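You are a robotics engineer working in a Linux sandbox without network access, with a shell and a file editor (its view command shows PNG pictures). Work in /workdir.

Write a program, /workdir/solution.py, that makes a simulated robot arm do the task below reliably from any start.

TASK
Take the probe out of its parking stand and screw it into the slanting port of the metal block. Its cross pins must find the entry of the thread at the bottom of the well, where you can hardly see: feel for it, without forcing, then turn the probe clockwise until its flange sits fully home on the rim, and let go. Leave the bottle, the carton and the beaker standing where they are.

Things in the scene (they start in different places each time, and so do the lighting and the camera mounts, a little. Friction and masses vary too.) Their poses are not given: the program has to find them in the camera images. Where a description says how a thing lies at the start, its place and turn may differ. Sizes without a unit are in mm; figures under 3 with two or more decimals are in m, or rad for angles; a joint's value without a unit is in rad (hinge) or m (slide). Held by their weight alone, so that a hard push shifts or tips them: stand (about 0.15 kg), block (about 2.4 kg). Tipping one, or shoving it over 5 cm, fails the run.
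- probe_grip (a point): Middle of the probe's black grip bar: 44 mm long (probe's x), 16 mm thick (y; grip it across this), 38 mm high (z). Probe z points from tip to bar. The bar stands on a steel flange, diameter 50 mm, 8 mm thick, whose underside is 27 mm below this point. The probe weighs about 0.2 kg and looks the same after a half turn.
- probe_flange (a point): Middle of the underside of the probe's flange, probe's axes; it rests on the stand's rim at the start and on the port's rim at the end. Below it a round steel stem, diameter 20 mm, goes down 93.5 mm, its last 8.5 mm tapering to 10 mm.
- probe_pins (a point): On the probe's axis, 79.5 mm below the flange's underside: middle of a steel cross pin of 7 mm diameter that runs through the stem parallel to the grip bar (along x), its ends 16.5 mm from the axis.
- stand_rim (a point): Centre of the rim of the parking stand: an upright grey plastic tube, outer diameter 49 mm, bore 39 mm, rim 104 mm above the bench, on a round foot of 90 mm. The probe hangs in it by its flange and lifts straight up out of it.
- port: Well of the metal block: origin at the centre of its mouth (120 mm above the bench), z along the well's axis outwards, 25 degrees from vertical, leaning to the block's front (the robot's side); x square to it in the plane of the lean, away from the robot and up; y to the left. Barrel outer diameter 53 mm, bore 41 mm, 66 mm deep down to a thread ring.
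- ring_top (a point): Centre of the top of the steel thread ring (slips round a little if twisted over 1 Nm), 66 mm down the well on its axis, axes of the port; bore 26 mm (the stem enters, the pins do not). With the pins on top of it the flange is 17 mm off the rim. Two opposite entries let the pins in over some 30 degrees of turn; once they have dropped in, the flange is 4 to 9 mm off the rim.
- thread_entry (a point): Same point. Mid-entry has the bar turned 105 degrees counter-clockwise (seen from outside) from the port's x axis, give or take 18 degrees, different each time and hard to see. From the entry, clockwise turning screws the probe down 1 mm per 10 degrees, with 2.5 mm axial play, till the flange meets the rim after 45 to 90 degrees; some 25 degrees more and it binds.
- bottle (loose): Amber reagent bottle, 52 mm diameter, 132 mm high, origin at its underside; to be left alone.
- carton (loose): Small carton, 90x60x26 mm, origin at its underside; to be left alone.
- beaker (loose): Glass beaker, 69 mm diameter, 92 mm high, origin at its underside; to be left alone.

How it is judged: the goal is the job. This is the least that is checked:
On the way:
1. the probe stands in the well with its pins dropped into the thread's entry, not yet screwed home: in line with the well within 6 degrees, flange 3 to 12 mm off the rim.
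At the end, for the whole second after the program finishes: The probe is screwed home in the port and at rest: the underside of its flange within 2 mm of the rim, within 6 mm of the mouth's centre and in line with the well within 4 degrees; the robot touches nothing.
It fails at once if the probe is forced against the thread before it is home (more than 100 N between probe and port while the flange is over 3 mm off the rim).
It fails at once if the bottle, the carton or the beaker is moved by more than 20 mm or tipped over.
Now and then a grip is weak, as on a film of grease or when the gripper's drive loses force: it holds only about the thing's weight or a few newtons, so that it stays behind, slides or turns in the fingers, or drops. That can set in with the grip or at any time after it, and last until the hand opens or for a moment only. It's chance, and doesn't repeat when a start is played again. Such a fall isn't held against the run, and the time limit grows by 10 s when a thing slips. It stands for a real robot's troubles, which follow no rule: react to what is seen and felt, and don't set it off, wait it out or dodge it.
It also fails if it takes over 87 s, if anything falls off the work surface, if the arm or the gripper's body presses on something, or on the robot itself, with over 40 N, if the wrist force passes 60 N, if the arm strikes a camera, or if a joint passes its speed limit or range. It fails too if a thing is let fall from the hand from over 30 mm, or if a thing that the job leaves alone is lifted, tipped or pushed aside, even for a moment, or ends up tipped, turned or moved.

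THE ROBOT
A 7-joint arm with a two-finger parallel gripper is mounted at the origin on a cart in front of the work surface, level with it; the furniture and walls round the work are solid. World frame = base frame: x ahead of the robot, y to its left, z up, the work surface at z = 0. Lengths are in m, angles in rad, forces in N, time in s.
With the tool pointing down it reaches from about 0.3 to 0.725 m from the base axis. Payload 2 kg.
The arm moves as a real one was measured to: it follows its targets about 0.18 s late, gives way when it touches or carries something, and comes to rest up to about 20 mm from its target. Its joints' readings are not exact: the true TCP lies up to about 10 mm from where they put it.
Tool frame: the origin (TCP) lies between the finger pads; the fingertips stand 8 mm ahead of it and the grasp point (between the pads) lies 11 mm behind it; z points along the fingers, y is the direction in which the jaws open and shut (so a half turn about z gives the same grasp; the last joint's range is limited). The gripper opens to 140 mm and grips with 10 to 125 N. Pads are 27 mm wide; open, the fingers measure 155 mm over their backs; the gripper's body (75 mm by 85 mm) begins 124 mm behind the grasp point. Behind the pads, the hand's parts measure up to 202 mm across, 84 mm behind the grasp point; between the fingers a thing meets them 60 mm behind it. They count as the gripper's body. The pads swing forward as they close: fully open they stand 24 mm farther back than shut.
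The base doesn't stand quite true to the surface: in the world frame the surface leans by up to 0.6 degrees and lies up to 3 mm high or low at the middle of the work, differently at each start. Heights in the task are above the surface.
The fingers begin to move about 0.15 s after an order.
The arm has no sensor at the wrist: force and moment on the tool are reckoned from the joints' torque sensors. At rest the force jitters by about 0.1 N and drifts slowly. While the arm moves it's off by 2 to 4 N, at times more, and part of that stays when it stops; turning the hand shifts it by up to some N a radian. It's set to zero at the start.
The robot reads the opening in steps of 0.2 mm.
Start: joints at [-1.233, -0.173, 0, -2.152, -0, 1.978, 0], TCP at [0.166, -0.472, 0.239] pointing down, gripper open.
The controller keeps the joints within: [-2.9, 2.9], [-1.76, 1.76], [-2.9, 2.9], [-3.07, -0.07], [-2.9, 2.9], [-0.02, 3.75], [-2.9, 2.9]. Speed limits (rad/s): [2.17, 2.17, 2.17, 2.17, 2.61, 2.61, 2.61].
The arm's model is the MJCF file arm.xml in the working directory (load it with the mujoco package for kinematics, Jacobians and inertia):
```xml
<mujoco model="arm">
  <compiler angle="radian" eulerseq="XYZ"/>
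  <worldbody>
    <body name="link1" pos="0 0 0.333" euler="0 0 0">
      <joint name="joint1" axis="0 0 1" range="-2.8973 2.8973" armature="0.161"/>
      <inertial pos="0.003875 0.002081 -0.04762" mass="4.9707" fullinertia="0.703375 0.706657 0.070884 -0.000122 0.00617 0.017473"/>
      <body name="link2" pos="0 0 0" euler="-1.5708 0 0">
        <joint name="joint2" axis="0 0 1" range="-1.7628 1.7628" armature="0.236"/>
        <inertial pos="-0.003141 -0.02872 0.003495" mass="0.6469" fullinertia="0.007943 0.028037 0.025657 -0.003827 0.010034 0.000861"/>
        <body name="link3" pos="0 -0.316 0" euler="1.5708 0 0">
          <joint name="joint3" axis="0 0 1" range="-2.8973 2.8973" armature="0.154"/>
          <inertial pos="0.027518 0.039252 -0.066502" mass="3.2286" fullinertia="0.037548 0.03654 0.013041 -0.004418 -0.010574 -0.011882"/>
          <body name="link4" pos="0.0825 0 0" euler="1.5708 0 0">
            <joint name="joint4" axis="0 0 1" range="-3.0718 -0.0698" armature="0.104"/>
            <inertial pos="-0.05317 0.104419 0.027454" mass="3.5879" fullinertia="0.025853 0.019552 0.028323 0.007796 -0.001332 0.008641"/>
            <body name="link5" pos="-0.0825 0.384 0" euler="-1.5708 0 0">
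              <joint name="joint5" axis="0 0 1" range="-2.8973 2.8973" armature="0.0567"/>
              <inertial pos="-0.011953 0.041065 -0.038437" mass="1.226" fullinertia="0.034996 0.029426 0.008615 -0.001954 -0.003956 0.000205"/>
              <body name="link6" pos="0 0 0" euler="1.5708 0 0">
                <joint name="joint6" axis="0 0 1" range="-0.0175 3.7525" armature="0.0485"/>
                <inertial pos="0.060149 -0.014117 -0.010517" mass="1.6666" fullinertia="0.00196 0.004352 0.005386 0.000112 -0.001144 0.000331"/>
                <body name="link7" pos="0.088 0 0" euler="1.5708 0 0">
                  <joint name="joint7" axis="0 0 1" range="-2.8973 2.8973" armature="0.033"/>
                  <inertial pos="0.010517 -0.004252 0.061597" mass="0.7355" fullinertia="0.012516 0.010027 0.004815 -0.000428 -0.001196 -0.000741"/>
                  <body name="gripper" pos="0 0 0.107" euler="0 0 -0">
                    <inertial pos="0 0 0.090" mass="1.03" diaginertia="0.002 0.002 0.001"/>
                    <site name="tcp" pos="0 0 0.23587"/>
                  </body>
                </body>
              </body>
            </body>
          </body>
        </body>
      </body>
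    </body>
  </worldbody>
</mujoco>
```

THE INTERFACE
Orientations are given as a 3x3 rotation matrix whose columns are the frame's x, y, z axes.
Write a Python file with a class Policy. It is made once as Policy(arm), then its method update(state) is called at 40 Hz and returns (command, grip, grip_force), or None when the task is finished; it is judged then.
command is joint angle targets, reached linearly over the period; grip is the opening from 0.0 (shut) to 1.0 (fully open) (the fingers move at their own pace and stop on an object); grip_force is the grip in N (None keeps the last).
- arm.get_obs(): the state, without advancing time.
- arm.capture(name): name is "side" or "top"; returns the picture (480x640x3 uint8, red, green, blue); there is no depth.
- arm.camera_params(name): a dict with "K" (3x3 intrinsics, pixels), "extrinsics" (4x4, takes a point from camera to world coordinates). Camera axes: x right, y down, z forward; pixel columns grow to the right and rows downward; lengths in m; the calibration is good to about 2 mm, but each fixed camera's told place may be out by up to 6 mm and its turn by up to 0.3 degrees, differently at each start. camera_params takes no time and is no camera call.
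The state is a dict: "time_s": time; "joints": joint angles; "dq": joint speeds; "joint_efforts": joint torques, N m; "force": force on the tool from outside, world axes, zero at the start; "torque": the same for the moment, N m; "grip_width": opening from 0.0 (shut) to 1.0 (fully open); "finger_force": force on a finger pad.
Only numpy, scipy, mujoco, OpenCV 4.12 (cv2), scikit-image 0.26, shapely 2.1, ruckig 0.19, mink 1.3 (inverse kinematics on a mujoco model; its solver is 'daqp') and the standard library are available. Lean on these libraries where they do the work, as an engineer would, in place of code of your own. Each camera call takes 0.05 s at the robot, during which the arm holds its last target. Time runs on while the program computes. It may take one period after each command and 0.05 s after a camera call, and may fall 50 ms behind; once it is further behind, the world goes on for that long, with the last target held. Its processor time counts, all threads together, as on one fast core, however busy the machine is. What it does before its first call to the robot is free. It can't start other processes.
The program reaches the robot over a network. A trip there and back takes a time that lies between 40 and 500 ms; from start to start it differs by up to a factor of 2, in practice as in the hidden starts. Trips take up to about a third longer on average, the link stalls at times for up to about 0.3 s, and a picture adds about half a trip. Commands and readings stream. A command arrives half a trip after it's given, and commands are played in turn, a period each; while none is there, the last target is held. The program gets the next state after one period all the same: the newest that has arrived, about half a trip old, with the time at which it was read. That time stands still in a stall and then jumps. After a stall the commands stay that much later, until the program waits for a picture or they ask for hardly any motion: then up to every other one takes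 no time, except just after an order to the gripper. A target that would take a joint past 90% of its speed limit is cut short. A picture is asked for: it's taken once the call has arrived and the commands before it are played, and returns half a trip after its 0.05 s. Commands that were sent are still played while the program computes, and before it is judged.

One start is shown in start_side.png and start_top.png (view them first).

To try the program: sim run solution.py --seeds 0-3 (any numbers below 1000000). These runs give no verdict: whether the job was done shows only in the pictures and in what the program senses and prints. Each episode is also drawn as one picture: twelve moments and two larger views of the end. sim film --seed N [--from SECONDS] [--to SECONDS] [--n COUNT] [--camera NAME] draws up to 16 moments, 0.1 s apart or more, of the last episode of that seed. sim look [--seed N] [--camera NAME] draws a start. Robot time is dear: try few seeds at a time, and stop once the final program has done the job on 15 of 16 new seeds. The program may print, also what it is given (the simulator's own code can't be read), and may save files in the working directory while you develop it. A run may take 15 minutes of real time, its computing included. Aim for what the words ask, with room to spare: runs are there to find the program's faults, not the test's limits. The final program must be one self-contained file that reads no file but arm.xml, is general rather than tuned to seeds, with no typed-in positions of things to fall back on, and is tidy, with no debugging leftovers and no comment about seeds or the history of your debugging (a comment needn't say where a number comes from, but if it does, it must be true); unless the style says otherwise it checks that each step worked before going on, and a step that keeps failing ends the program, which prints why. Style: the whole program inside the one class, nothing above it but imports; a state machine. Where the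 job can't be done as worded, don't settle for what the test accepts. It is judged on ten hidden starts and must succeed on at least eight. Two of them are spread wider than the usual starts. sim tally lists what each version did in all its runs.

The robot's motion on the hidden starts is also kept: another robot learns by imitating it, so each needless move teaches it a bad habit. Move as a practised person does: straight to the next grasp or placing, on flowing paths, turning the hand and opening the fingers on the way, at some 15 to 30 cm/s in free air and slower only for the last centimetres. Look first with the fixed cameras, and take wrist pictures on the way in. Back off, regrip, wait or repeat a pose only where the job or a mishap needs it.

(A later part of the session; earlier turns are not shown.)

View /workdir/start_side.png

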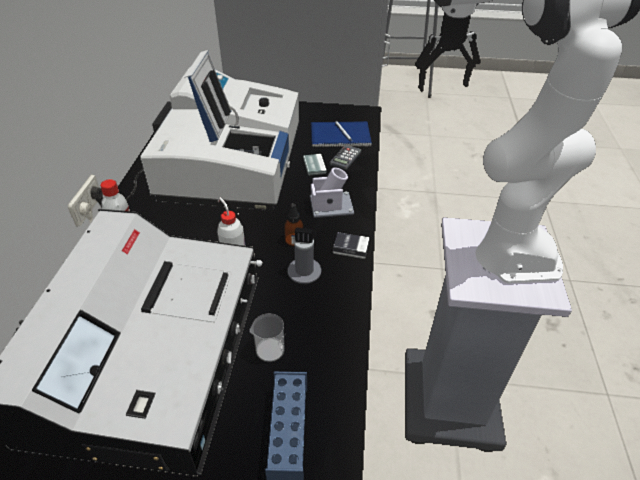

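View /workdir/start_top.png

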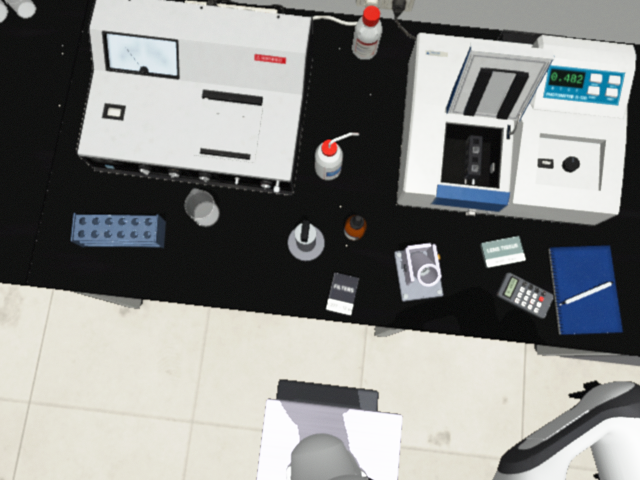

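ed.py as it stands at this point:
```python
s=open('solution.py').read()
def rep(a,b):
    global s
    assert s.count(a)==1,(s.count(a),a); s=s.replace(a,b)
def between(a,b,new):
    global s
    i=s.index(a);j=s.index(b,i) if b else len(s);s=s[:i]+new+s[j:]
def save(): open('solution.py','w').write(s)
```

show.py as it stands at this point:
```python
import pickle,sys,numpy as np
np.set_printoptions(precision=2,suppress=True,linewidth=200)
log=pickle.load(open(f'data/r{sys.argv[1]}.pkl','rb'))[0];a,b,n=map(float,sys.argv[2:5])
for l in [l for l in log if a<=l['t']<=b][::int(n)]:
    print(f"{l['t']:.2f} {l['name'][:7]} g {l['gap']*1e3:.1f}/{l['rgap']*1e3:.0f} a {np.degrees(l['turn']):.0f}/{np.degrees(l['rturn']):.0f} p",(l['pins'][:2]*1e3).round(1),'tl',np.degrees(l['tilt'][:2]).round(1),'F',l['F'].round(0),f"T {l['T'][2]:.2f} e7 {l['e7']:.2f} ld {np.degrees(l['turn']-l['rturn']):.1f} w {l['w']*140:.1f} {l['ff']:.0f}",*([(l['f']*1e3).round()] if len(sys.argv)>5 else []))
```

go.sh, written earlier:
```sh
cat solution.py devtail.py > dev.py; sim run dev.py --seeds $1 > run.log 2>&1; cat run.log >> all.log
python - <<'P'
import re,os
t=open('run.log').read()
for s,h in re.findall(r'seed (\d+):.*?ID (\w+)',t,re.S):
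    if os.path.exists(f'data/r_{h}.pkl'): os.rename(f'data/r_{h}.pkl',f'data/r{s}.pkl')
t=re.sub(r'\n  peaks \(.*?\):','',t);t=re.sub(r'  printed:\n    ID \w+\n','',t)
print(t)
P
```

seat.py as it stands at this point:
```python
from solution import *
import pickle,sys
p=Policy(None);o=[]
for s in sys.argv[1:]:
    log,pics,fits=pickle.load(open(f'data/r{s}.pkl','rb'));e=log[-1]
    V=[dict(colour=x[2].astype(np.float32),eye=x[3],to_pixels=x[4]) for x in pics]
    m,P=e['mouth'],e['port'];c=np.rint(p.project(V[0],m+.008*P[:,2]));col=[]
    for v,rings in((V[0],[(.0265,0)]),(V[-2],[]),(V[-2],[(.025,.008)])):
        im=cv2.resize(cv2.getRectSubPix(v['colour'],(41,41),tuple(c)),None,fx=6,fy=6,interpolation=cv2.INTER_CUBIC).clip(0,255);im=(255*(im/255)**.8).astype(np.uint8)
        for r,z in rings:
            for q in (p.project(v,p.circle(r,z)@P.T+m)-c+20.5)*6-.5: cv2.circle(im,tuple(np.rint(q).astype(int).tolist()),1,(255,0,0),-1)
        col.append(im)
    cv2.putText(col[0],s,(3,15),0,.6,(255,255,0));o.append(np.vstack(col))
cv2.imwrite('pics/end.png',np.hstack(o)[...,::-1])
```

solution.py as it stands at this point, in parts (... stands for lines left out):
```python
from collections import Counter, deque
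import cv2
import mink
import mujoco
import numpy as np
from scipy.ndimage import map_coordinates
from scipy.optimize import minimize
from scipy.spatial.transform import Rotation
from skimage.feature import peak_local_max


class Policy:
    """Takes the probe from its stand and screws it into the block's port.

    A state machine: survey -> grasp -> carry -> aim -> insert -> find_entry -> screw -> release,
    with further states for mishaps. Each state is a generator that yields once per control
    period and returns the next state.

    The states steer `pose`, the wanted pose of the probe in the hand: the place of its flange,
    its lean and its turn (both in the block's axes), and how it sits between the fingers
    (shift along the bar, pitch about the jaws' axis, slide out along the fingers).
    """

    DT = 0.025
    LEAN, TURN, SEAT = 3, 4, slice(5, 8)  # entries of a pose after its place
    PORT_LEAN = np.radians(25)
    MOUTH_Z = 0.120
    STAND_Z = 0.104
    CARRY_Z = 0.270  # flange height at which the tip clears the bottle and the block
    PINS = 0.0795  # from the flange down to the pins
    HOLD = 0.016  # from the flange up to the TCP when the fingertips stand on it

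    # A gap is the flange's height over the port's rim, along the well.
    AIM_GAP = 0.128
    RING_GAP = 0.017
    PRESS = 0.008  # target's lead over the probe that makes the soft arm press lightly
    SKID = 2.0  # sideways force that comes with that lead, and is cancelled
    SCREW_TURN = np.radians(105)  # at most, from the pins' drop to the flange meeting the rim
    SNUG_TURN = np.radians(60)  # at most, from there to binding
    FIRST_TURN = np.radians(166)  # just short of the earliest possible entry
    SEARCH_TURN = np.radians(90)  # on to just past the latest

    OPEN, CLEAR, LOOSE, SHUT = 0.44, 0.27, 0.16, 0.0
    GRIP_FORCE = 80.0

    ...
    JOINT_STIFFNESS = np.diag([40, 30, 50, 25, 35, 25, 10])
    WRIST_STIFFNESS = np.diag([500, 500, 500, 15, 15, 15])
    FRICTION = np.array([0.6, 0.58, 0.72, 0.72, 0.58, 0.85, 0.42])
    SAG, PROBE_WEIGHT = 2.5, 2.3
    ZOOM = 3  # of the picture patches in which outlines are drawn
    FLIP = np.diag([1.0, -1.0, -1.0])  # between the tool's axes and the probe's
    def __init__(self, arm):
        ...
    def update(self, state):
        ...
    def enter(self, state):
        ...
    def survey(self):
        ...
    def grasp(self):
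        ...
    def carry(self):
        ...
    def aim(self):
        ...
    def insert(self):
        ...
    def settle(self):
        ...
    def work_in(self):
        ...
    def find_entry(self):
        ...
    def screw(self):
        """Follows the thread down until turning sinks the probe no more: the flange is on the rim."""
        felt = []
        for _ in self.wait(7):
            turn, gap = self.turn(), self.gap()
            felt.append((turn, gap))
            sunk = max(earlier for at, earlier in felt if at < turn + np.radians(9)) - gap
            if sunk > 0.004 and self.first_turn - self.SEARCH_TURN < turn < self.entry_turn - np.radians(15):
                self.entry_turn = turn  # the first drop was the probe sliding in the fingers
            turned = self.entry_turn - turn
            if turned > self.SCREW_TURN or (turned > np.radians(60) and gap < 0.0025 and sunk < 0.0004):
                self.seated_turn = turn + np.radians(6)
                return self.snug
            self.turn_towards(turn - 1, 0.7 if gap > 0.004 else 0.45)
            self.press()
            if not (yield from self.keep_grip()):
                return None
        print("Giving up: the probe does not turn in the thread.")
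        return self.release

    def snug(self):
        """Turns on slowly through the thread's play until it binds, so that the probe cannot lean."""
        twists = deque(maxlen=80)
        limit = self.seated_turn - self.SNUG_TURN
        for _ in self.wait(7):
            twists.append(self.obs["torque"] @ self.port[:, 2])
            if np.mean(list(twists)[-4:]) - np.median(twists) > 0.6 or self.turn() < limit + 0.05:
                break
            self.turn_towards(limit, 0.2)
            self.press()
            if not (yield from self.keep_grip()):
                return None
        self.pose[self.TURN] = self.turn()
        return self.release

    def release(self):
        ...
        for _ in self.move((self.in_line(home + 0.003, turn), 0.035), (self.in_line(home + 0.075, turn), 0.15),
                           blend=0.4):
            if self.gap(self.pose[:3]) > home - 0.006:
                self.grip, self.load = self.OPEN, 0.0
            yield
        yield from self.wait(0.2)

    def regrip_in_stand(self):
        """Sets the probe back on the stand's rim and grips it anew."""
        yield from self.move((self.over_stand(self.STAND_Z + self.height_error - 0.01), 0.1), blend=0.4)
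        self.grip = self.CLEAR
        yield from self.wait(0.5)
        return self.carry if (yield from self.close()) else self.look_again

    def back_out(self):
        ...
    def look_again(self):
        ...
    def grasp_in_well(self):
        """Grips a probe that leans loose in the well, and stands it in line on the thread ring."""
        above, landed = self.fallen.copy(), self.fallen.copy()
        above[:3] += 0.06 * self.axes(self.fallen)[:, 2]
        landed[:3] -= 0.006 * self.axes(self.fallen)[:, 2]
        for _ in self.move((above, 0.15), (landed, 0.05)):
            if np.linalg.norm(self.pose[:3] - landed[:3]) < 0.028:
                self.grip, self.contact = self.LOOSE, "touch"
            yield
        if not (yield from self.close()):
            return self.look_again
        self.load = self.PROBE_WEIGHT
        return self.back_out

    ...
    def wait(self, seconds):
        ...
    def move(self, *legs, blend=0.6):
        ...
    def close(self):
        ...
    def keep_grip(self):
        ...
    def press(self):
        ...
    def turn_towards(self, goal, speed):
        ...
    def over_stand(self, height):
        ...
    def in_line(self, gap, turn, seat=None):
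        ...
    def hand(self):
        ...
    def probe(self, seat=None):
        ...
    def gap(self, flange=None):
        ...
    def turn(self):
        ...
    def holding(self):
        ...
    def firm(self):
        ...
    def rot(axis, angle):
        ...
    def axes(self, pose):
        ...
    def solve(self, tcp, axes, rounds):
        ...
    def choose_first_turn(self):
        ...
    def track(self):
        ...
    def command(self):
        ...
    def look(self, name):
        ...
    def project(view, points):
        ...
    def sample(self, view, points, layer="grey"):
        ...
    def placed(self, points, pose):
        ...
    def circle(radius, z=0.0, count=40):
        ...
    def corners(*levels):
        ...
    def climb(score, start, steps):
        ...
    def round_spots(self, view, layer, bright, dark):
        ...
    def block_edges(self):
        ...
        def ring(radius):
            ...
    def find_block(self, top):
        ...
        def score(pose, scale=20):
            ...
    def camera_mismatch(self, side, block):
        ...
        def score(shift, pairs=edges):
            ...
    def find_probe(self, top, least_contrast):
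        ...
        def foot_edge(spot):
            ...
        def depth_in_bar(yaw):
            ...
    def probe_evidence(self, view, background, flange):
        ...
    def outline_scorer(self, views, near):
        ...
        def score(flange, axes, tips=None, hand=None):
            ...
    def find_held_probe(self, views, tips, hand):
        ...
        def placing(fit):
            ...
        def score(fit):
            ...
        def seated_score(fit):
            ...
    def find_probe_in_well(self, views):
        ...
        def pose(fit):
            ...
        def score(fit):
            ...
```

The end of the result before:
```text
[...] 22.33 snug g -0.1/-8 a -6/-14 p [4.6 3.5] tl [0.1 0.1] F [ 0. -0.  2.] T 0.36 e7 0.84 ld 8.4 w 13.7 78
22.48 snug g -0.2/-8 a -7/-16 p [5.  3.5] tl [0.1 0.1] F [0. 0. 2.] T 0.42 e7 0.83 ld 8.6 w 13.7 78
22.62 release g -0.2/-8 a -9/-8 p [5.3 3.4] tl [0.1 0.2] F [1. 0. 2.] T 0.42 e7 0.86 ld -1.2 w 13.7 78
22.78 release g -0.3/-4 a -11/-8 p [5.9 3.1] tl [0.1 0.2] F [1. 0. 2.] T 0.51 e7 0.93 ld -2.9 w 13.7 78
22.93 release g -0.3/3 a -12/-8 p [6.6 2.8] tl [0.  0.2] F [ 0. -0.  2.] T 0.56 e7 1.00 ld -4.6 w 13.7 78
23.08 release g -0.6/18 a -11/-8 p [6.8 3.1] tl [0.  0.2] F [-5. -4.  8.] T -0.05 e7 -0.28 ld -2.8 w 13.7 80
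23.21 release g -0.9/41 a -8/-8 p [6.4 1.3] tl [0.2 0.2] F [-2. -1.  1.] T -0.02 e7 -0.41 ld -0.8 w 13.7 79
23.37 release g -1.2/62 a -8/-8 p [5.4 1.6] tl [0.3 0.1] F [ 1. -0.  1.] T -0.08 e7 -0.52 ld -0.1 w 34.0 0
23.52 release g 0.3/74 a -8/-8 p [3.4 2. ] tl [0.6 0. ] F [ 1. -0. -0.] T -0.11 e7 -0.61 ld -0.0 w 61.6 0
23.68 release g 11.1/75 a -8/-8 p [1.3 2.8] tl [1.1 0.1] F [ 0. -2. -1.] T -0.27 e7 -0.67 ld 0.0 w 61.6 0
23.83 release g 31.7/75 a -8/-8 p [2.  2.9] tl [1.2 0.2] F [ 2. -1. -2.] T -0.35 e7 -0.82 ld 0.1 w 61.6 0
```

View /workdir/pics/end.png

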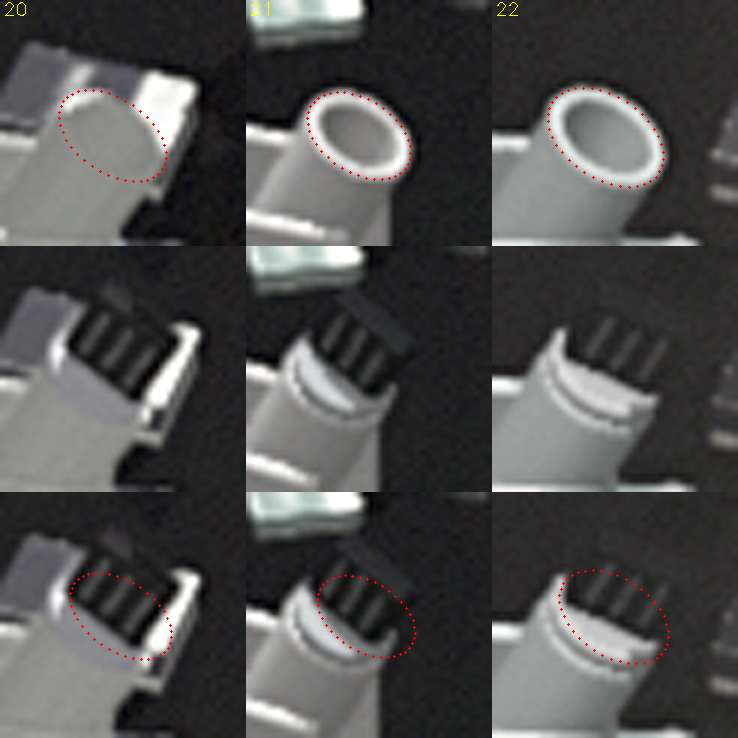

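```bash
cd /workdir; python - <<'E'
from ed import *
rep("SCREW_TURN = np.radians(105)","SCREW_TURN = np.radians(104)")
rep("SNUG_TURN = np.radians(60)  # at most, from there to binding","SNUG_TURN = np.radians(45)  # at most, from there to snug; more would twist the block round")
between("            if turned > self.SCREW_TURN or","            self.turn_towards(turn - 1",'''            if turned > np.radians(60) and gap < 0.0025 and sunk < 0.0004:
                self.seated_turn = next(at for at, earlier in felt if earlier < gap + 0.00015)
                return self.snug
            if turned > self.SCREW_TURN + np.radians(8):
                print("Did not feel the flange meet the rim: going by the turn.")
                self.seated_turn = self.entry_turn - np.radians(88)
                return self.snug
''')
between("        twists = deque(maxlen=80)","    def regrip_in_stand",'''        twists, rest = [], self.gap()
        for _ in self.wait(7):
            turn, gap = self.turn(), self.gap()
            past = np.degrees(self.seated_turn - turn)
            twists.append(self.obs["torque"] @ self.port[:, 2])
            twist = np.mean(twists[-4:]) - np.median(twists[-60:])
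            if past < 18:
                if gap < rest - 0.0005 and self.entry_turn - turn < self.SCREW_TURN:
                    self.seated_turn, rest = turn, gap  # it was not quite down yet
            elif past < 28:
                rest = gap
            elif (rest - gap) / 0.00025 + twist / 0.5 > 1:  # binding draws the flange down and resists
                break
            limit = self.seated_turn - self.SNUG_TURN
            if self.pose[self.TURN] < limit + 0.005:
                break
            self.turn_towards(limit, 0.45 if self.pose[self.TURN] > limit + np.radians(20) else 0.15)
            self.press()
            if not (yield from self.keep_grip()):
                return None
        if self.gap() > 0.0025:
            print(f"Giving up: the thread goes no further, with the flange {self.gap() * 1000:.1f} mm off the rim.")
        else:
            print(f"The probe is screwed home, {np.degrees(self.entry_turn - self.pose[self.TURN]):.0f} degrees "
                  f"past the entry and {(self.RING_GAP - self.gap()) * 1000:.1f} mm below its rest on the ring.")
        return self.release

    def release(self):
        """Lets go and withdraws along the well's axis."""
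        self.contact = "touch"
        home, turn = self.gap(), self.pose[self.TURN]
        self.grip, self.load = self.OPEN, 0.0
        yield from self.move((self.in_line(home + 0.002, turn), 0.03), (self.in_line(home + 0.075, turn), 0.15),
                             blend=0.4)
        yield from self.wait(self.lag * self.DT)
        if self.gap() < 0.045 or self.obs["finger_force"] > 1:
            print("The hand has not come clear of the probe.")

''')
rep("""survey -> grasp -> carry -> aim -> insert -> find_entry -> screw -> release,
    with further states for mishaps. Each state is a generator that yields once per control
    period and returns the next state.""","""survey -> grasp -> carry -> aim -> insert -> settle -> find_entry -> screw
    -> snug -> release, with further states for mishaps. Each state is a generator that yields
    once per control period and returns the next state.""")
rep("Grips a probe that leans loose in the well, and stands it in line on the thread ring.","Grips a probe that leans loose in the well.")
save()
E
cat > seat.py <<'E'
# block's displacement from its wall/plate edges, then the flange relative to the moved rim (side camera)
from solution import *
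import pickle,sys
p=Policy(None);o=[]
for s in sys.argv[1:]:
    log,pics,fits=pickle.load(open(f'data/r{s}.pkl','rb'));e=log[-1]
    V=[dict(colour=x[2].astype(np.float32),grey=x[2].astype(np.float32).mean(2),eye=x[3],to_pixels=x[4]) for x in pics]
    m,P=e['mouth'],e['port'];b=np.r_[m[:2],np.arctan2(-P[0,1],P[1,1])]
    pts=np.array([[x,35.5,z] for x in np.arange(-10,80,2.) for z in np.arange(10,88,2.)]+[[x,y,9] for x in np.arange(-45,-33,2.) for y in np.arange(-52,55,2.)])/1e3
    ref=p.sample(V[0],p.placed(pts,b));b2=p.climb(lambda x:np.corrcoef(ref,p.sample(V[-2],p.placed(pts,x)))[0,1],b,[.003,.003,.03])
    m2=np.r_[b2[:2],m[2]];P2=p.rot('z',b2[2]-b[2])@P
    S=[l for l in log[:-1] if l['name'] in('screw','snug') or l['name']=='release' and l['w']<.105]
    if S:
        g=np.array([l['gap'] for l in S])*1e3;a=np.degrees([l['turn'] for l in S]);T=np.array([l['T'][2] for l in S]);j=[l['name'] for l in S].index('snug');i=np.argmax(g<g[j]+.15)
        print(s,'block moved',((b2-b)*[1e3,1e3,57.3]).round(1),f'drop->rim {a[0]-a[i]:.0f} past {a[i]-a[-1]:.0f} gap {g[j]:.1f}->{g[-3]:.1f} dT {T[-8:-2].mean()-np.median(T[j:j+35]):.2f}')
    c=np.rint(p.project(V[0],m+.008*P[:,2]));col=[]
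    for rings in([],[(.025,.008)]):
        v=V[-2];im=cv2.resize(cv2.getRectSubPix(v['colour'],(41,41),tuple(c)),None,fx=6,fy=6,interpolation=cv2.INTER_CUBIC).clip(0,255);im=(255*(im/255)**.8).astype(np.uint8)
        for r,z in rings:
            for q in (p.project(v,p.circle(r,z)@P2.T+m2)-c+20.5)*6-.5: cv2.circle(im,tuple(np.rint(q).astype(int).tolist()),1,(255,0,0),-1)
        col.append(im)
    cv2.putText(col[0],s,(3,15),0,.6,(255,255,0));o.append(np.vstack(col))
while len(o)%8:o.append(o[0]*0)
cv2.imwrite('pics/end.png',np.vstack([np.hstack(o[i:i+8]) for i in range(0,len(o),8)])[...,::-1])
E
sh go.sh 5 | tee /tmp/o; grep -q Traceback /tmp/o || sh go.sh 28-34 | grep -v drawn; python seat.py 5 28 29 30 31 32 33 34
```

View /workdir/pics/end.png

```text
seed 5: ran (23.42 s, 0.57 s of it while the program computed) {'wrist_N': 12.51, 'joint_speed': 0.42}
    Did not feel the flange meet the rim: going by the turn.
    The probe is screwed home, 133 degrees past the entry and 16.1 mm below its rest on the ring.
    grasp@1.1 carry@5.2 aim@9.3 (fit [-5.  0.  0.] h -1 lag 24) insert@10.5 settle@14.3 find_entry@14.7 (ring 20.0) screw@16.8 (drop 122) snug@18.7 release@19.1 (gap 0.9 turn 42 tilt 0.4 lat [-0.1  2.4]) end@20.9
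seed 5 drawn, picture: /workdir/pics/film_61_5.png
1 run

seed 28: ran (25.52 s, 0.62 s of it while the program computed) {'wrist_N': 14.43, 'joint_speed': 0.33}
    The probe is screwed home, 114 degrees past the entry and 16.8 mm below its rest on the ring.
    grasp@1.0 carry@6.1 aim@9.2 (fit [5. 0. 0.] h 6 lag 22) insert@10.3 settle@14.0 find_entry@14.4 (ring 18.2) screw@17.1 (drop 100) snug@19.5 release@21.5 (gap 0.2 turn -9 tilt 0.2 lat [3.4 0.2]) end@23.2
seed 29: ran (24.2 s, 0.62 s of it while the program computed) {'wrist_N': 13.72, 'joint_speed': 0.47}
    The probe is screwed home, 116 degrees past the entry and 15.9 mm below its rest on the ring.
    grasp@1.0 carry@5.8 aim@8.5 (fit [3. 0. 0.] h 4 lag 22) insert@9.6 settle@13.4 find_entry@13.8 (ring 19.1) screw@15.4 (drop 133) snug@17.6 release@20.0 (gap 1.1 turn 22 tilt 0.4 lat [4.5 0.2]) end@21.8
seed 30: ran (25.42 s, 0.53 s of it while the program computed) {'wrist_N': 12.9, 'joint_speed': 0.36}
    The probe is screwed home, 119 degrees past the entry and 16.4 mm below its rest on the ring.
    grasp@0.9 carry@6.0 aim@9.3 (fit [-1.  0.  0.] h 1 lag 21) insert@10.4 settle@14.1 find_entry@14.4 (ring 18.2) screw@16.5 (drop 118) snug@18.4 release@21.2 (gap 0.6 turn 4 tilt 0.4 lat [ 2.  -0.5]) end@23.0
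seed 31: ran (25.15 s, 0.61 s of it while the program computed) {'wrist_N': 11.58, 'joint_speed': 0.42}
    The probe is screwed home, 124 degrees past the entry and 16.9 mm below its rest on the ring.
    grasp@1.0 carry@5.5 aim@8.9 (fit [3. 0. 0.] h 4 lag 23) insert@10.4 settle@14.1 find_entry@14.5 (ring 19.3) screw@16.8 (drop 115) snug@19.6 release@21.0 (gap 0.1 turn -4 tilt 0.3 lat [3.2 2.8]) end@22.7
seed 32: ran (23.37 s, 0.64 s of it while the program computed) {'wrist_N': 13.41, 'joint_speed': 0.34}
    The probe is screwed home, 127 degrees past the entry and 17.3 mm below its rest on the ring.
    grasp@0.8 carry@4.9 aim@8.7 (fit [1. 0. 0.] h 4 lag 19) insert@9.8 settle@13.7 find_entry@13.9 (ring 18.9) screw@15.3 (drop 139) snug@18.3 release@19.5 (gap -0.3 turn 16 tilt 0.2 lat [2.6 3.9]) end@21.2
seed 33: ran (23.97 s, 0.63 s of it while the program computed) {'wrist_N': 14.23, 'joint_speed': 0.39}
    The probe is screwed home, 120 degrees past the entry and 16.8 mm below its rest on the ring.
    grasp@0.8 carry@4.8 aim@9.0 (fit [-4.  0.  0.] h 3 lag 18) insert@10.0 settle@13.9 find_entry@14.1 (ring 19.6) screw@16.2 (drop 116) snug@18.9 release@20.3 (gap 0.2 turn 0 tilt 0.2 lat [-2.4  4.6]) end@21.9
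seed 34: ran (25.27 s, 0.59 s of it while the program computed) {'wrist_N': 10.91, 'joint_speed': 0.36}
    The probe is screwed home, 124 degrees past the entry and 16.5 mm below its rest on the ring.
    grasp@0.7 carry@5.9 aim@9.2 (fit [-5.  0.  0.] h 0 lag 18) insert@10.1 settle@13.9 find_entry@14.2 (ring 18.1) screw@16.6 (drop 113) snug@19.1 release@21.4 (gap 0.5 turn -5 tilt 0.5 lat [-0.   1.6]) end@23.0
7 run

5 block moved [ 0.3  0.1 -0.4] drop->rim 67 past 21 gap 1.2->0.8 dT -0.02
28 block moved [-0.1  0.  -0.1] drop->rim 73 past 41 gap 0.4->0.1 dT 0.42
29 block moved [ 0.9 -2.1  1.5] drop->rim 72 past 43 gap 1.2->0.9 dT 0.60
30 block moved [ 0.1 -1.1  0.4] drop->rim 69 past 49 gap 1.4->0.5 dT 0.71
31 block moved [ 2.1  2.  -2.3] drop->rim 87 past 35 gap 0.6->-0.3 dT 0.15
32 block moved [ 3.3  3.8 -4.2] drop->rim 93 past 32 gap 0.5->-0.6 dT 0.11
33 block moved [ 1.1  1.8 -1.9] drop->rim 85 past 34 gap 0.6->0.0 dT 0.22
34 block moved [ 0.1 -0.1 -0.1] drop->rim 79 past 43 gap 0.6->0.2 dT 0.23
```

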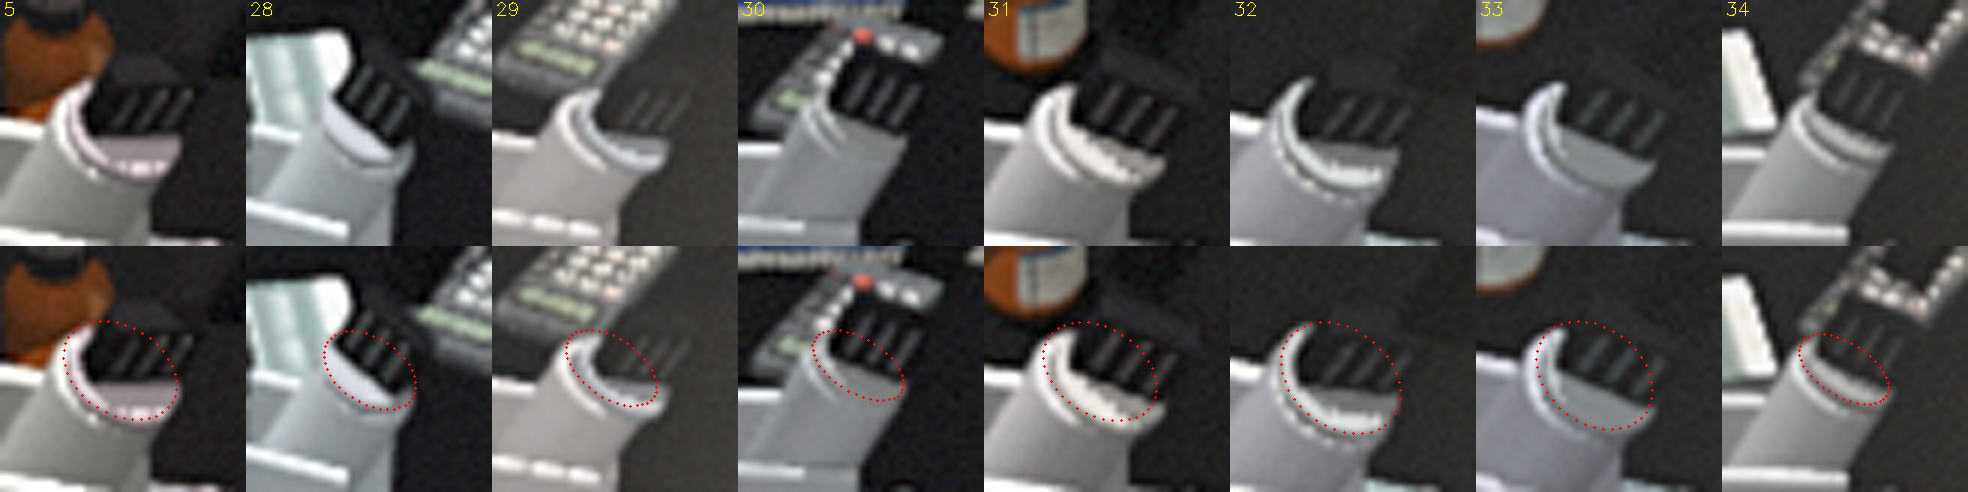

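```bash
cd /workdir; python show.py 5 14.3 19.8 6 | cut -c1-95; python show.py 29 14 20.5 8| cut -c1-95; python show.py 32 14.6 20 8| cut -c1-95
```

```text
14.32 settle g 25.9/11 a 166/166 p [-0.6 -0.7] tl [0. 0.] F [ 2. -3. -2.] T 0.21 e7 0.63 ld 0.0
14.46 settle g 20.5/11 a 166/166 p [-1.4 -0.8] tl [0. 0.] F [ 1. -4. -0.] T 0.09 e7 0.55 ld 0.0
14.62 settle g 20.1/11 a 166/166 p [ 0.4 -0.6] tl [-0.2  0.1] F [-1. -4.  4.] T -0.01 e7 0.42 l
14.75 find_en g 17.0/9 a 166/165 p [ 0.4 -0.5] tl [-0.2  0.1] F [-1. -4.  5.] T -0.05 e7 0.40 l
14.92 find_en g 17.0/9 a 166/162 p [ 0.4 -0.6] tl [-0.2  0.1] F [-1. -4.  5.] T -0.04 e7 0.36 l
15.05 find_en g 17.0/9 a 166/157 p [ 0.4 -0.6] tl [-0.2  0.1] F [-1. -4.  5.] T -0.06 e7 0.25 l
15.21 find_en g 17.0/9 a 166/153 p [ 0.4 -0.5] tl [-0.2  0.1] F [-1. -4.  5.] T -0.08 e7 0.39 l
15.26 find_en g 17.0/9 a 166/148 p [ 0.4 -0.5] tl [-0.2  0.1] F [-1. -4.  5.] T -0.04 e7 0.41 l
15.51 find_en g 16.8/9 a 161/143 p [ 0.6 -1. ] tl [-0.2  0.2] F [-0. -4.  3.] T 0.04 e7 0.45 ld
15.65 find_en g 16.7/9 a 158/138 p [ 0.5 -0.8] tl [-0.2  0.2] F [ 0. -4.  3.] T 0.19 e7 0.66 ld
15.82 find_en g 16.6/9 a 153/134 p [ 0.4 -0.5] tl [-0.1  0.2] F [ 1. -3.  2.] T 0.18 e7 0.64 ld
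15.97 find_en g 16.3/9 a 149/129 p [ 0.4 -0. ] tl [-0.1  0.1] F [ 1. -3.  1.] T 0.20 e7 0.60 ld
16.11 find_en g 15.1/8 a 144/124 p [0.3 0.7] tl [-0.  0.] F [ 0. -3. -0.] T 0.15 e7 0.58 ld 20.
16.27 find_en g 13.5/7 a 139/119 p [-0.4  0.7] tl [0.1 0. ] F [ 1. -4. -2.] T 0.45 e7 0.82 ld 2
16.42 find_en g 12.7/6 a 135/115 p [-1.2  0.2] tl [ 0.1 -0. ] F [ 2. -4. -2.] T 0.59 e7 1.00 ld
16.57 find_en g 12.3/5 a 130/110 p [-1.6  0.6] tl [ 0.2 -0.1] F [ 3. -4. -2.] T 0.89 e7 1.33 ld
16.72 find_en g 12.0/4 a 125/105 p [-1.7  0.9] tl [ 0.2 -0.1] F [ 2. -3. -1.] T 0.72 e7 1.11 ld
16.86 screw g 10.9/4 a 121/100 p [-1.8  1.1] tl [ 0.2 -0.1] F [ 1. -5.  2.] T 0.75 e7 1.13 ld 2
17.02 screw g 8.7/2 a 116/94 p [-2.   1.8] tl [ 0.2 -0.2] F [ 1. -5.  0.] T 0.80 e7 1.26 ld 21.
17.15 screw g 7.4/1 a 111/88 p [-2.   2.3] tl [ 0.3 -0.2] F [ 0. -6.  2.] T 0.82 e7 1.24 ld 23.
17.31 screw g 7.0/-0 a 106/82 p [-1.7  2.1] tl [ 0.2 -0.2] F [ 0. -4.  0.] T 0.62 e7 0.99 ld 24
17.45 screw g 6.5/-1 a 102/76 p [-1.4  2.1] tl [ 0.2 -0.2] F [-0. -5. -0.] T 0.75 e7 1.20 ld 25
17.62 screw g 5.7/-2 a 95/70 p [-1.1  2.3] tl [ 0.1 -0.1] F [-1. -4.  0.] T 0.62 e7 1.02 ld 25.
17.76 screw g 4.9/-2 a 89/64 p [-0.8  2.5] tl [ 0.  -0.1] F [-1. -5.  0.] T 0.81 e7 1.25 ld 25.
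17.92 screw g 4.2/-3 a 83/58 p [-0.4  2.8] tl [-0.1 -0.1] F [-0. -5. -0.] T 0.96 e7 1.26 ld 25.
18.06 screw g 3.6/-4 a 77/53 p [-0.2  2.9] tl [-0.1 -0.1] F [-1. -6.  0.] T 1.14 e7 1.55 ld 24.
18.22 screw g 3.1/-4 a 71/49 p [-0.2  3. ] tl [-0.1 -0.1] F [-2. -7.  2.] T 1.24 e7 1.58 ld 21.
18.32 screw g 2.6/-5 a 67/45 p [-0.1  3.1] tl [-0.2 -0.1] F [-1. -5.  2.] T 1.04 e7 1.46 ld 21.
18.49 screw g 1.9/-6 a 60/42 p [0.1 3.1] tl [-0.2 -0.1] F [-1. -5.  2.] T 1.00 e7 1.38 ld 18.5 
18.65 screw g 1.3/-6 a 55/38 p [0.2 3. ] tl [-0.2 -0.1] F [-2. -5.  2.] T 1.06 e7 1.48 ld 17.0 
18.78 snug g 1.0/-7 a 51/36 p [0.4 3. ] tl [-0.2 -0.1] F [-2. -5.  3.] T 1.17 e7 1.58 ld 15.4 w
18.96 snug g 0.9/-7 a 46/34 p [1.1 3.2] tl [-0.3 -0.1] F [-3. -4.  4.] T 1.09 e7 1.47 ld 12.1 w
19.11 snug g 0.9/-7 a 43/33 p [1.6 3.5] tl [-0.3 -0.2] F [-3. -5.  4.] T 1.20 e7 1.62 ld 9.2 w 
19.27 release g 0.9/-7 a 39/33 p [1.8 3.9] tl [-0.4 -0.2] F [-4. -4.  5.] T 1.03 e7 1.42 ld 5.3
19.40 release g 0.9/-4 a 36/33 p [1.9 4. ] tl [-0.4 -0.2] F [-2. -5.  4.] T 1.01 e7 1.43 ld 3.1
19.57 release g 0.8/2 a 35/33 p [2.  3.9] tl [-0.4 -0.2] F [-2. -5.  5.] T 1.09 e7 1.49 ld 1.4 
19.72 release g 0.8/16 a 34/33 p [2.  3.7] tl [-0.4 -0.2] F [ 2. -4. -4.] T 0.91 e7 1.38 ld 0.4
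14.01 find_en g 17.0/9 a 166/160 p [ 2.5 -0.3] tl [-0.4  0.1] F [-4.  0.  7.] T 0.06 e7 -0.39 l
14.19 find_en g 17.0/9 a 166/154 p [ 2.5 -0.3] tl [-0.4  0. ] F [-4.  0.  8.] T 0.07 e7 0.35 ld
14.41 find_en g 16.9/9 a 163/148 p [ 2.4 -0.5] tl [-0.4 -0. ] F [-2.  0.  6.] T 0.05 e7 0.57 ld
14.61 find_en g 16.8/9 a 158/142 p [ 2.3 -0.6] tl [-0.2 -0. ] F [-2.  0.  6.] T 0.05 e7 0.52 ld
14.80 find_en g 16.7/9 a 152/135 p [ 2.3 -0.7] tl [-0.1 -0. ] F [-2.  1.  7.] T 0.10 e7 0.48 ld
15.01 find_en g 16.3/9 a 145/129 p [ 2.4 -0.4] tl [ 0. -0.] F [-1.  1.  4.] T 0.04 e7 0.41 ld 1
15.20 find_en g 13.3/7 a 139/123 p [0.2 3.2] tl [ 0.4 -0.3] F [1. 1. 0.] T 0.01 e7 0.44 ld 16.8
15.41 screw g 11.4/5 a 133/116 p [-0.1  2.6] tl [ 0.7 -0.3] F [2. 1. 1.] T 0.09 e7 0.58 ld 16.6
15.62 screw g 10.7/3 a 126/108 p [-0.   2.2] tl [ 0.7 -0.4] F [ 2. -1. -1.] T -0.03 e7 0.46 ld 
15.82 screw g 8.1/2 a 120/100 p [0.6 1.6] tl [ 0.6 -0.2] F [ 1. -1.  1.] T -0.03 e7 0.40 ld 19.
16.02 screw g 6.8/-0 a 113/92 p [1.8 1.7] tl [ 0.4 -0.2] F [ 1. -1.  3.] T 0.01 e7 0.45 ld 20.6
16.22 screw g 6.0/-1 a 105/84 p [1.9 1.4] tl [ 0.3 -0. ] F [ 1. -0.  3.] T 0.09 e7 0.49 ld 20.7
16.42 screw g 5.2/-2 a 97/76 p [2.2 1.2] tl [0.  0.1] F [ 2. -0.  4.] T 0.11 e7 0.50 ld 20.7 w 
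16.62 screw g 4.2/-3 a 89/68 p [2.5 1. ] tl [-0.1  0.1] F [ 5. -1.  4.] T 0.38 e7 0.91 ld 20.8 
16.82 screw g 3.4/-4 a 81/62 p [2.5 0.7] tl [-0.1  0.2] F [ 4. -3.  4.] T 0.38 e7 0.83 ld 19.2 
17.02 screw g 2.6/-5 a 73/57 p [2.2 0.4] tl [-0.1  0.2] F [ 5. -2.  4.] T 0.48 e7 0.92 ld 16.3 
17.21 screw g 1.8/-6 a 66/51 p [2.2 0.1] tl [-0.1  0.2] F [ 5. -4.  5.] T 0.52 e7 0.97 ld 14.3 
17.41 screw g 1.3/-6 a 60/46 p [ 2.  -0.2] tl [-0.   0.2] F [ 4. -4.  6.] T 0.49 e7 0.89 ld 13.
17.61 snug g 1.2/-7 a 55/41 p [ 2.7 -0.6] tl [-0.1  0.2] F [ 4. -4.  5.] T 0.47 e7 0.86 ld 13.8
17.82 snug g 1.2/-7 a 49/36 p [ 3.5 -1.2] tl [-0.2  0.2] F [ 3. -5.  6.] T 0.49 e7 0.92 ld 13.5
18.02 snug g 1.2/-7 a 44/33 p [ 4.5 -1.6] tl [-0.3  0.2] F [ 3. -5.  6.] T 0.46 e7 0.92 ld 10.9
18.20 snug g 1.1/-7 a 40/32 p [ 4.9 -1.5] tl [-0.4  0.2] F [ 0. -6.  9.] T 0.53 e7 1.02 ld 8.1 
18.42 snug g 1.1/-7 a 36/30 p [ 5.  -1.5] tl [-0.4  0.2] F [-0. -4. 13.] T 0.63 e7 1.06 ld 5.6 
18.62 snug g 1.1/-7 a 34/28 p [ 5.2 -1.5] tl [-0.4  0.2] F [-1. -4. 13.] T 0.64 e7 1.13 ld 5.3 
18.82 snug g 1.2/-7 a 32/27 p [ 4.7 -0.9] tl [-0.2  0.1] F [ 1. -5.  8.] T 0.62 e7 1.06 ld 5.2 
19.00 snug g 1.2/-7 a 30/25 p [ 4.4 -0.3] tl [-0.1 -0.1] F [ 2. -5.  8.] T 0.65 e7 1.08 ld 5.3 
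19.21 snug g 1.2/-7 a 28/23 p [4.2 0.1] tl [ 0.1 -0.2] F [ 2. -5.  9.] T 0.66 e7 1.05 ld 5.2 w 
19.42 snug g 1.2/-7 a 27/21 p [4.1 0.5] tl [ 0.2 -0.3] F [ 2. -5.  9.] T 0.72 e7 1.21 ld 5.2 w 
19.62 snug g 1.2/-7 a 25/20 p [4.1 0.6] tl [ 0.2 -0.3] F [ 3. -5.  9.] T 0.87 e7 1.32 ld 5.3 w 
19.78 snug g 1.2/-7 a 24/18 p [4.2 0.7] tl [ 0.2 -0.3] F [ 2. -5.  8.] T 0.91 e7 1.37 ld 5.7 w 
20.01 snug g 1.1/-7 a 22/16 p [4.2 1. ] tl [ 0.2 -0.3] F [ 2. -7.  9.] T 1.00 e7 1.44 ld 5.3 w 
20.22 release g 1.0/-6 a 20/16 p [4.2 1.2] tl [ 0.3 -0.3] F [ 1. -8. 10.] T 1.06 e7 1.48 ld 3.6
20.39 release g 1.0/-0 a 19/16 p [4.5 1.3] tl [ 0.2 -0.2] F [ 0. -6. 12.] T 1.08 e7 1.54 ld 2.2
14.60 find_en g 16.9/9 a 161/147 p [-0.1  1.7] tl [-0.3 -0. ] F [-3.  3.  3.] T -0.04 e7 0.42 l
14.78 find_en g 16.8/9 a 156/141 p [-0.6  2.4] tl [-0.2 -0. ] F [-2.  3.  4.] T -0.05 e7 0.39 l
15.01 find_en g 16.7/9 a 148/134 p [-1.   2.8] tl [-0.1 -0. ] F [-1.  2.  3.] T -0.06 e7 0.36 l
15.21 find_en g 12.7/7 a 142/128 p [-3.5  0.3] tl [0.3 0.3] F [-1.  4.  0.] T 0.04 e7 0.46 ld 1
15.41 screw g 10.1/4 a 136/121 p [-4.6  0.2] tl [0.5 0.4] F [-1.  4. -0.] T 0.07 e7 0.50 ld 14.
15.60 screw g 8.5/2 a 130/113 p [-4.6  1.6] tl [0.5 0.2] F [-3.  3. -1.] T 0.19 e7 0.59 ld 16.8
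15.79 screw g 7.1/0 a 123/105 p [-3.3  3.6] tl [ 0.3 -0.1] F [-2.  2.  1.] T 0.17 e7 0.51 ld 18
16.01 screw g 6.2/-1 a 114/97 p [-2.5  4.4] tl [ 0.1 -0.1] F [0. 3. 3.] T -0.02 e7 0.39 ld 17.5
16.21 screw g 5.5/-2 a 106/89 p [-2.   4.7] tl [-0.1 -0.2] F [-1.  2.  2.] T 0.14 e7 0.49 ld 17
16.41 screw g 4.6/-3 a 98/81 p [-1.4  5. ] tl [-0.2 -0.3] F [0. 2. 3.] T 0.13 e7 0.49 ld 17.5 w
16.61 screw g 4.1/-3 a 90/73 p [-1.4  5.1] tl [-0.2 -0.3] F [1. 2. 4.] T 0.01 e7 0.49 ld 17.5 w
16.81 screw g 3.4/-4 a 82/66 p [-1.1  5.1] tl [-0.3 -0.3] F [2. 1. 3.] T 0.01 e7 0.38 ld 15.9 w
17.01 screw g 3.0/-5 a 74/61 p [-1.3  5.1] tl [-0.3 -0.3] F [1. 1. 4.] T 0.10 e7 0.42 ld 13.0 w
17.22 screw g 2.6/-5 a 67/56 p [-1.4  5. ] tl [-0.3 -0.3] F [ 1. -1.  3.] T 0.04 e7 0.40 ld 11.
17.41 screw g 2.2/-6 a 62/51 p [-1.3  5.1] tl [-0.3 -0.2] F [ 1. -2.  4.] T -0.00 e7 0.37 ld 11
17.59 screw g 1.7/-6 a 57/46 p [-1.   5.1] tl [-0.3 -0.2] F [ 0. -1.  4.] T 0.11 e7 0.51 ld 11.
17.81 screw g 1.3/-6 a 52/41 p [-0.7  5.1] tl [-0.3 -0.2] F [-0. -1.  4.] T 0.17 e7 0.62 ld 11.
18.01 screw g 0.7/-7 a 47/35 p [-0.3  5. ] tl [-0.2 -0.1] F [-1. -1.  2.] T 0.20 e7 0.59 ld 11.
18.21 screw g 0.5/-7 a 42/30 p [-0.   5.1] tl [-0.2 -0.1] F [ 0. -0.  4.] T 0.26 e7 0.61 ld 11.
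18.41 snug g 0.5/-7 a 37/25 p [0.4 4.9] tl [-0.3 -0.1] F [-0. -1.  5.] T 0.30 e7 0.72 ld 11.5 w
18.61 snug g 0.4/-7 a 31/20 p [1.3 4.4] tl [-0.3 -0.1] F [ 0. -2.  5.] T 0.26 e7 0.69 ld 11.5 w
18.79 snug g 0.4/-8 a 27/18 p [2.1 4. ] tl [-0.3 -0. ] F [ 1. -2.  5.] T 0.19 e7 0.60 ld 9.0 w 
19.01 snug g 0.2/-8 a 22/16 p [2.9 3.3] tl [-0.3  0.1] F [ 1. -1.  4.] T 0.37 e7 0.80 ld 5.4 w 
19.18 snug g 0.0/-8 a 19/14 p [3.4 3.6] tl [-0.3  0.1] F [-0. -1.  4.] T 0.32 e7 0.69 ld 4.8 w 
19.40 snug g -0.1/-8 a 17/13 p [3.9 3.9] tl [-0.2  0.1] F [-1.  0.  4.] T 0.44 e7 0.83 ld 4.6 w
19.61 release g -0.3/-8 a 16/12 p [4.4 4.3] tl [-0.2  0.1] F [-1.  1.  4.] T 0.46 e7 0.91 ld 3.
19.81 release g -0.5/-5 a 14/12 p [4.9 4.7] tl [-0.1  0.2] F [-1. -0.  4.] T 0.40 e7 0.84 ld 2.
19.99 release g -1.2/4 a 13/12 p [4.  5.6] tl [0.1 0.1] F [0. 2. 2.] T 0.07 e7 0.40 ld 1.1 w 31
```

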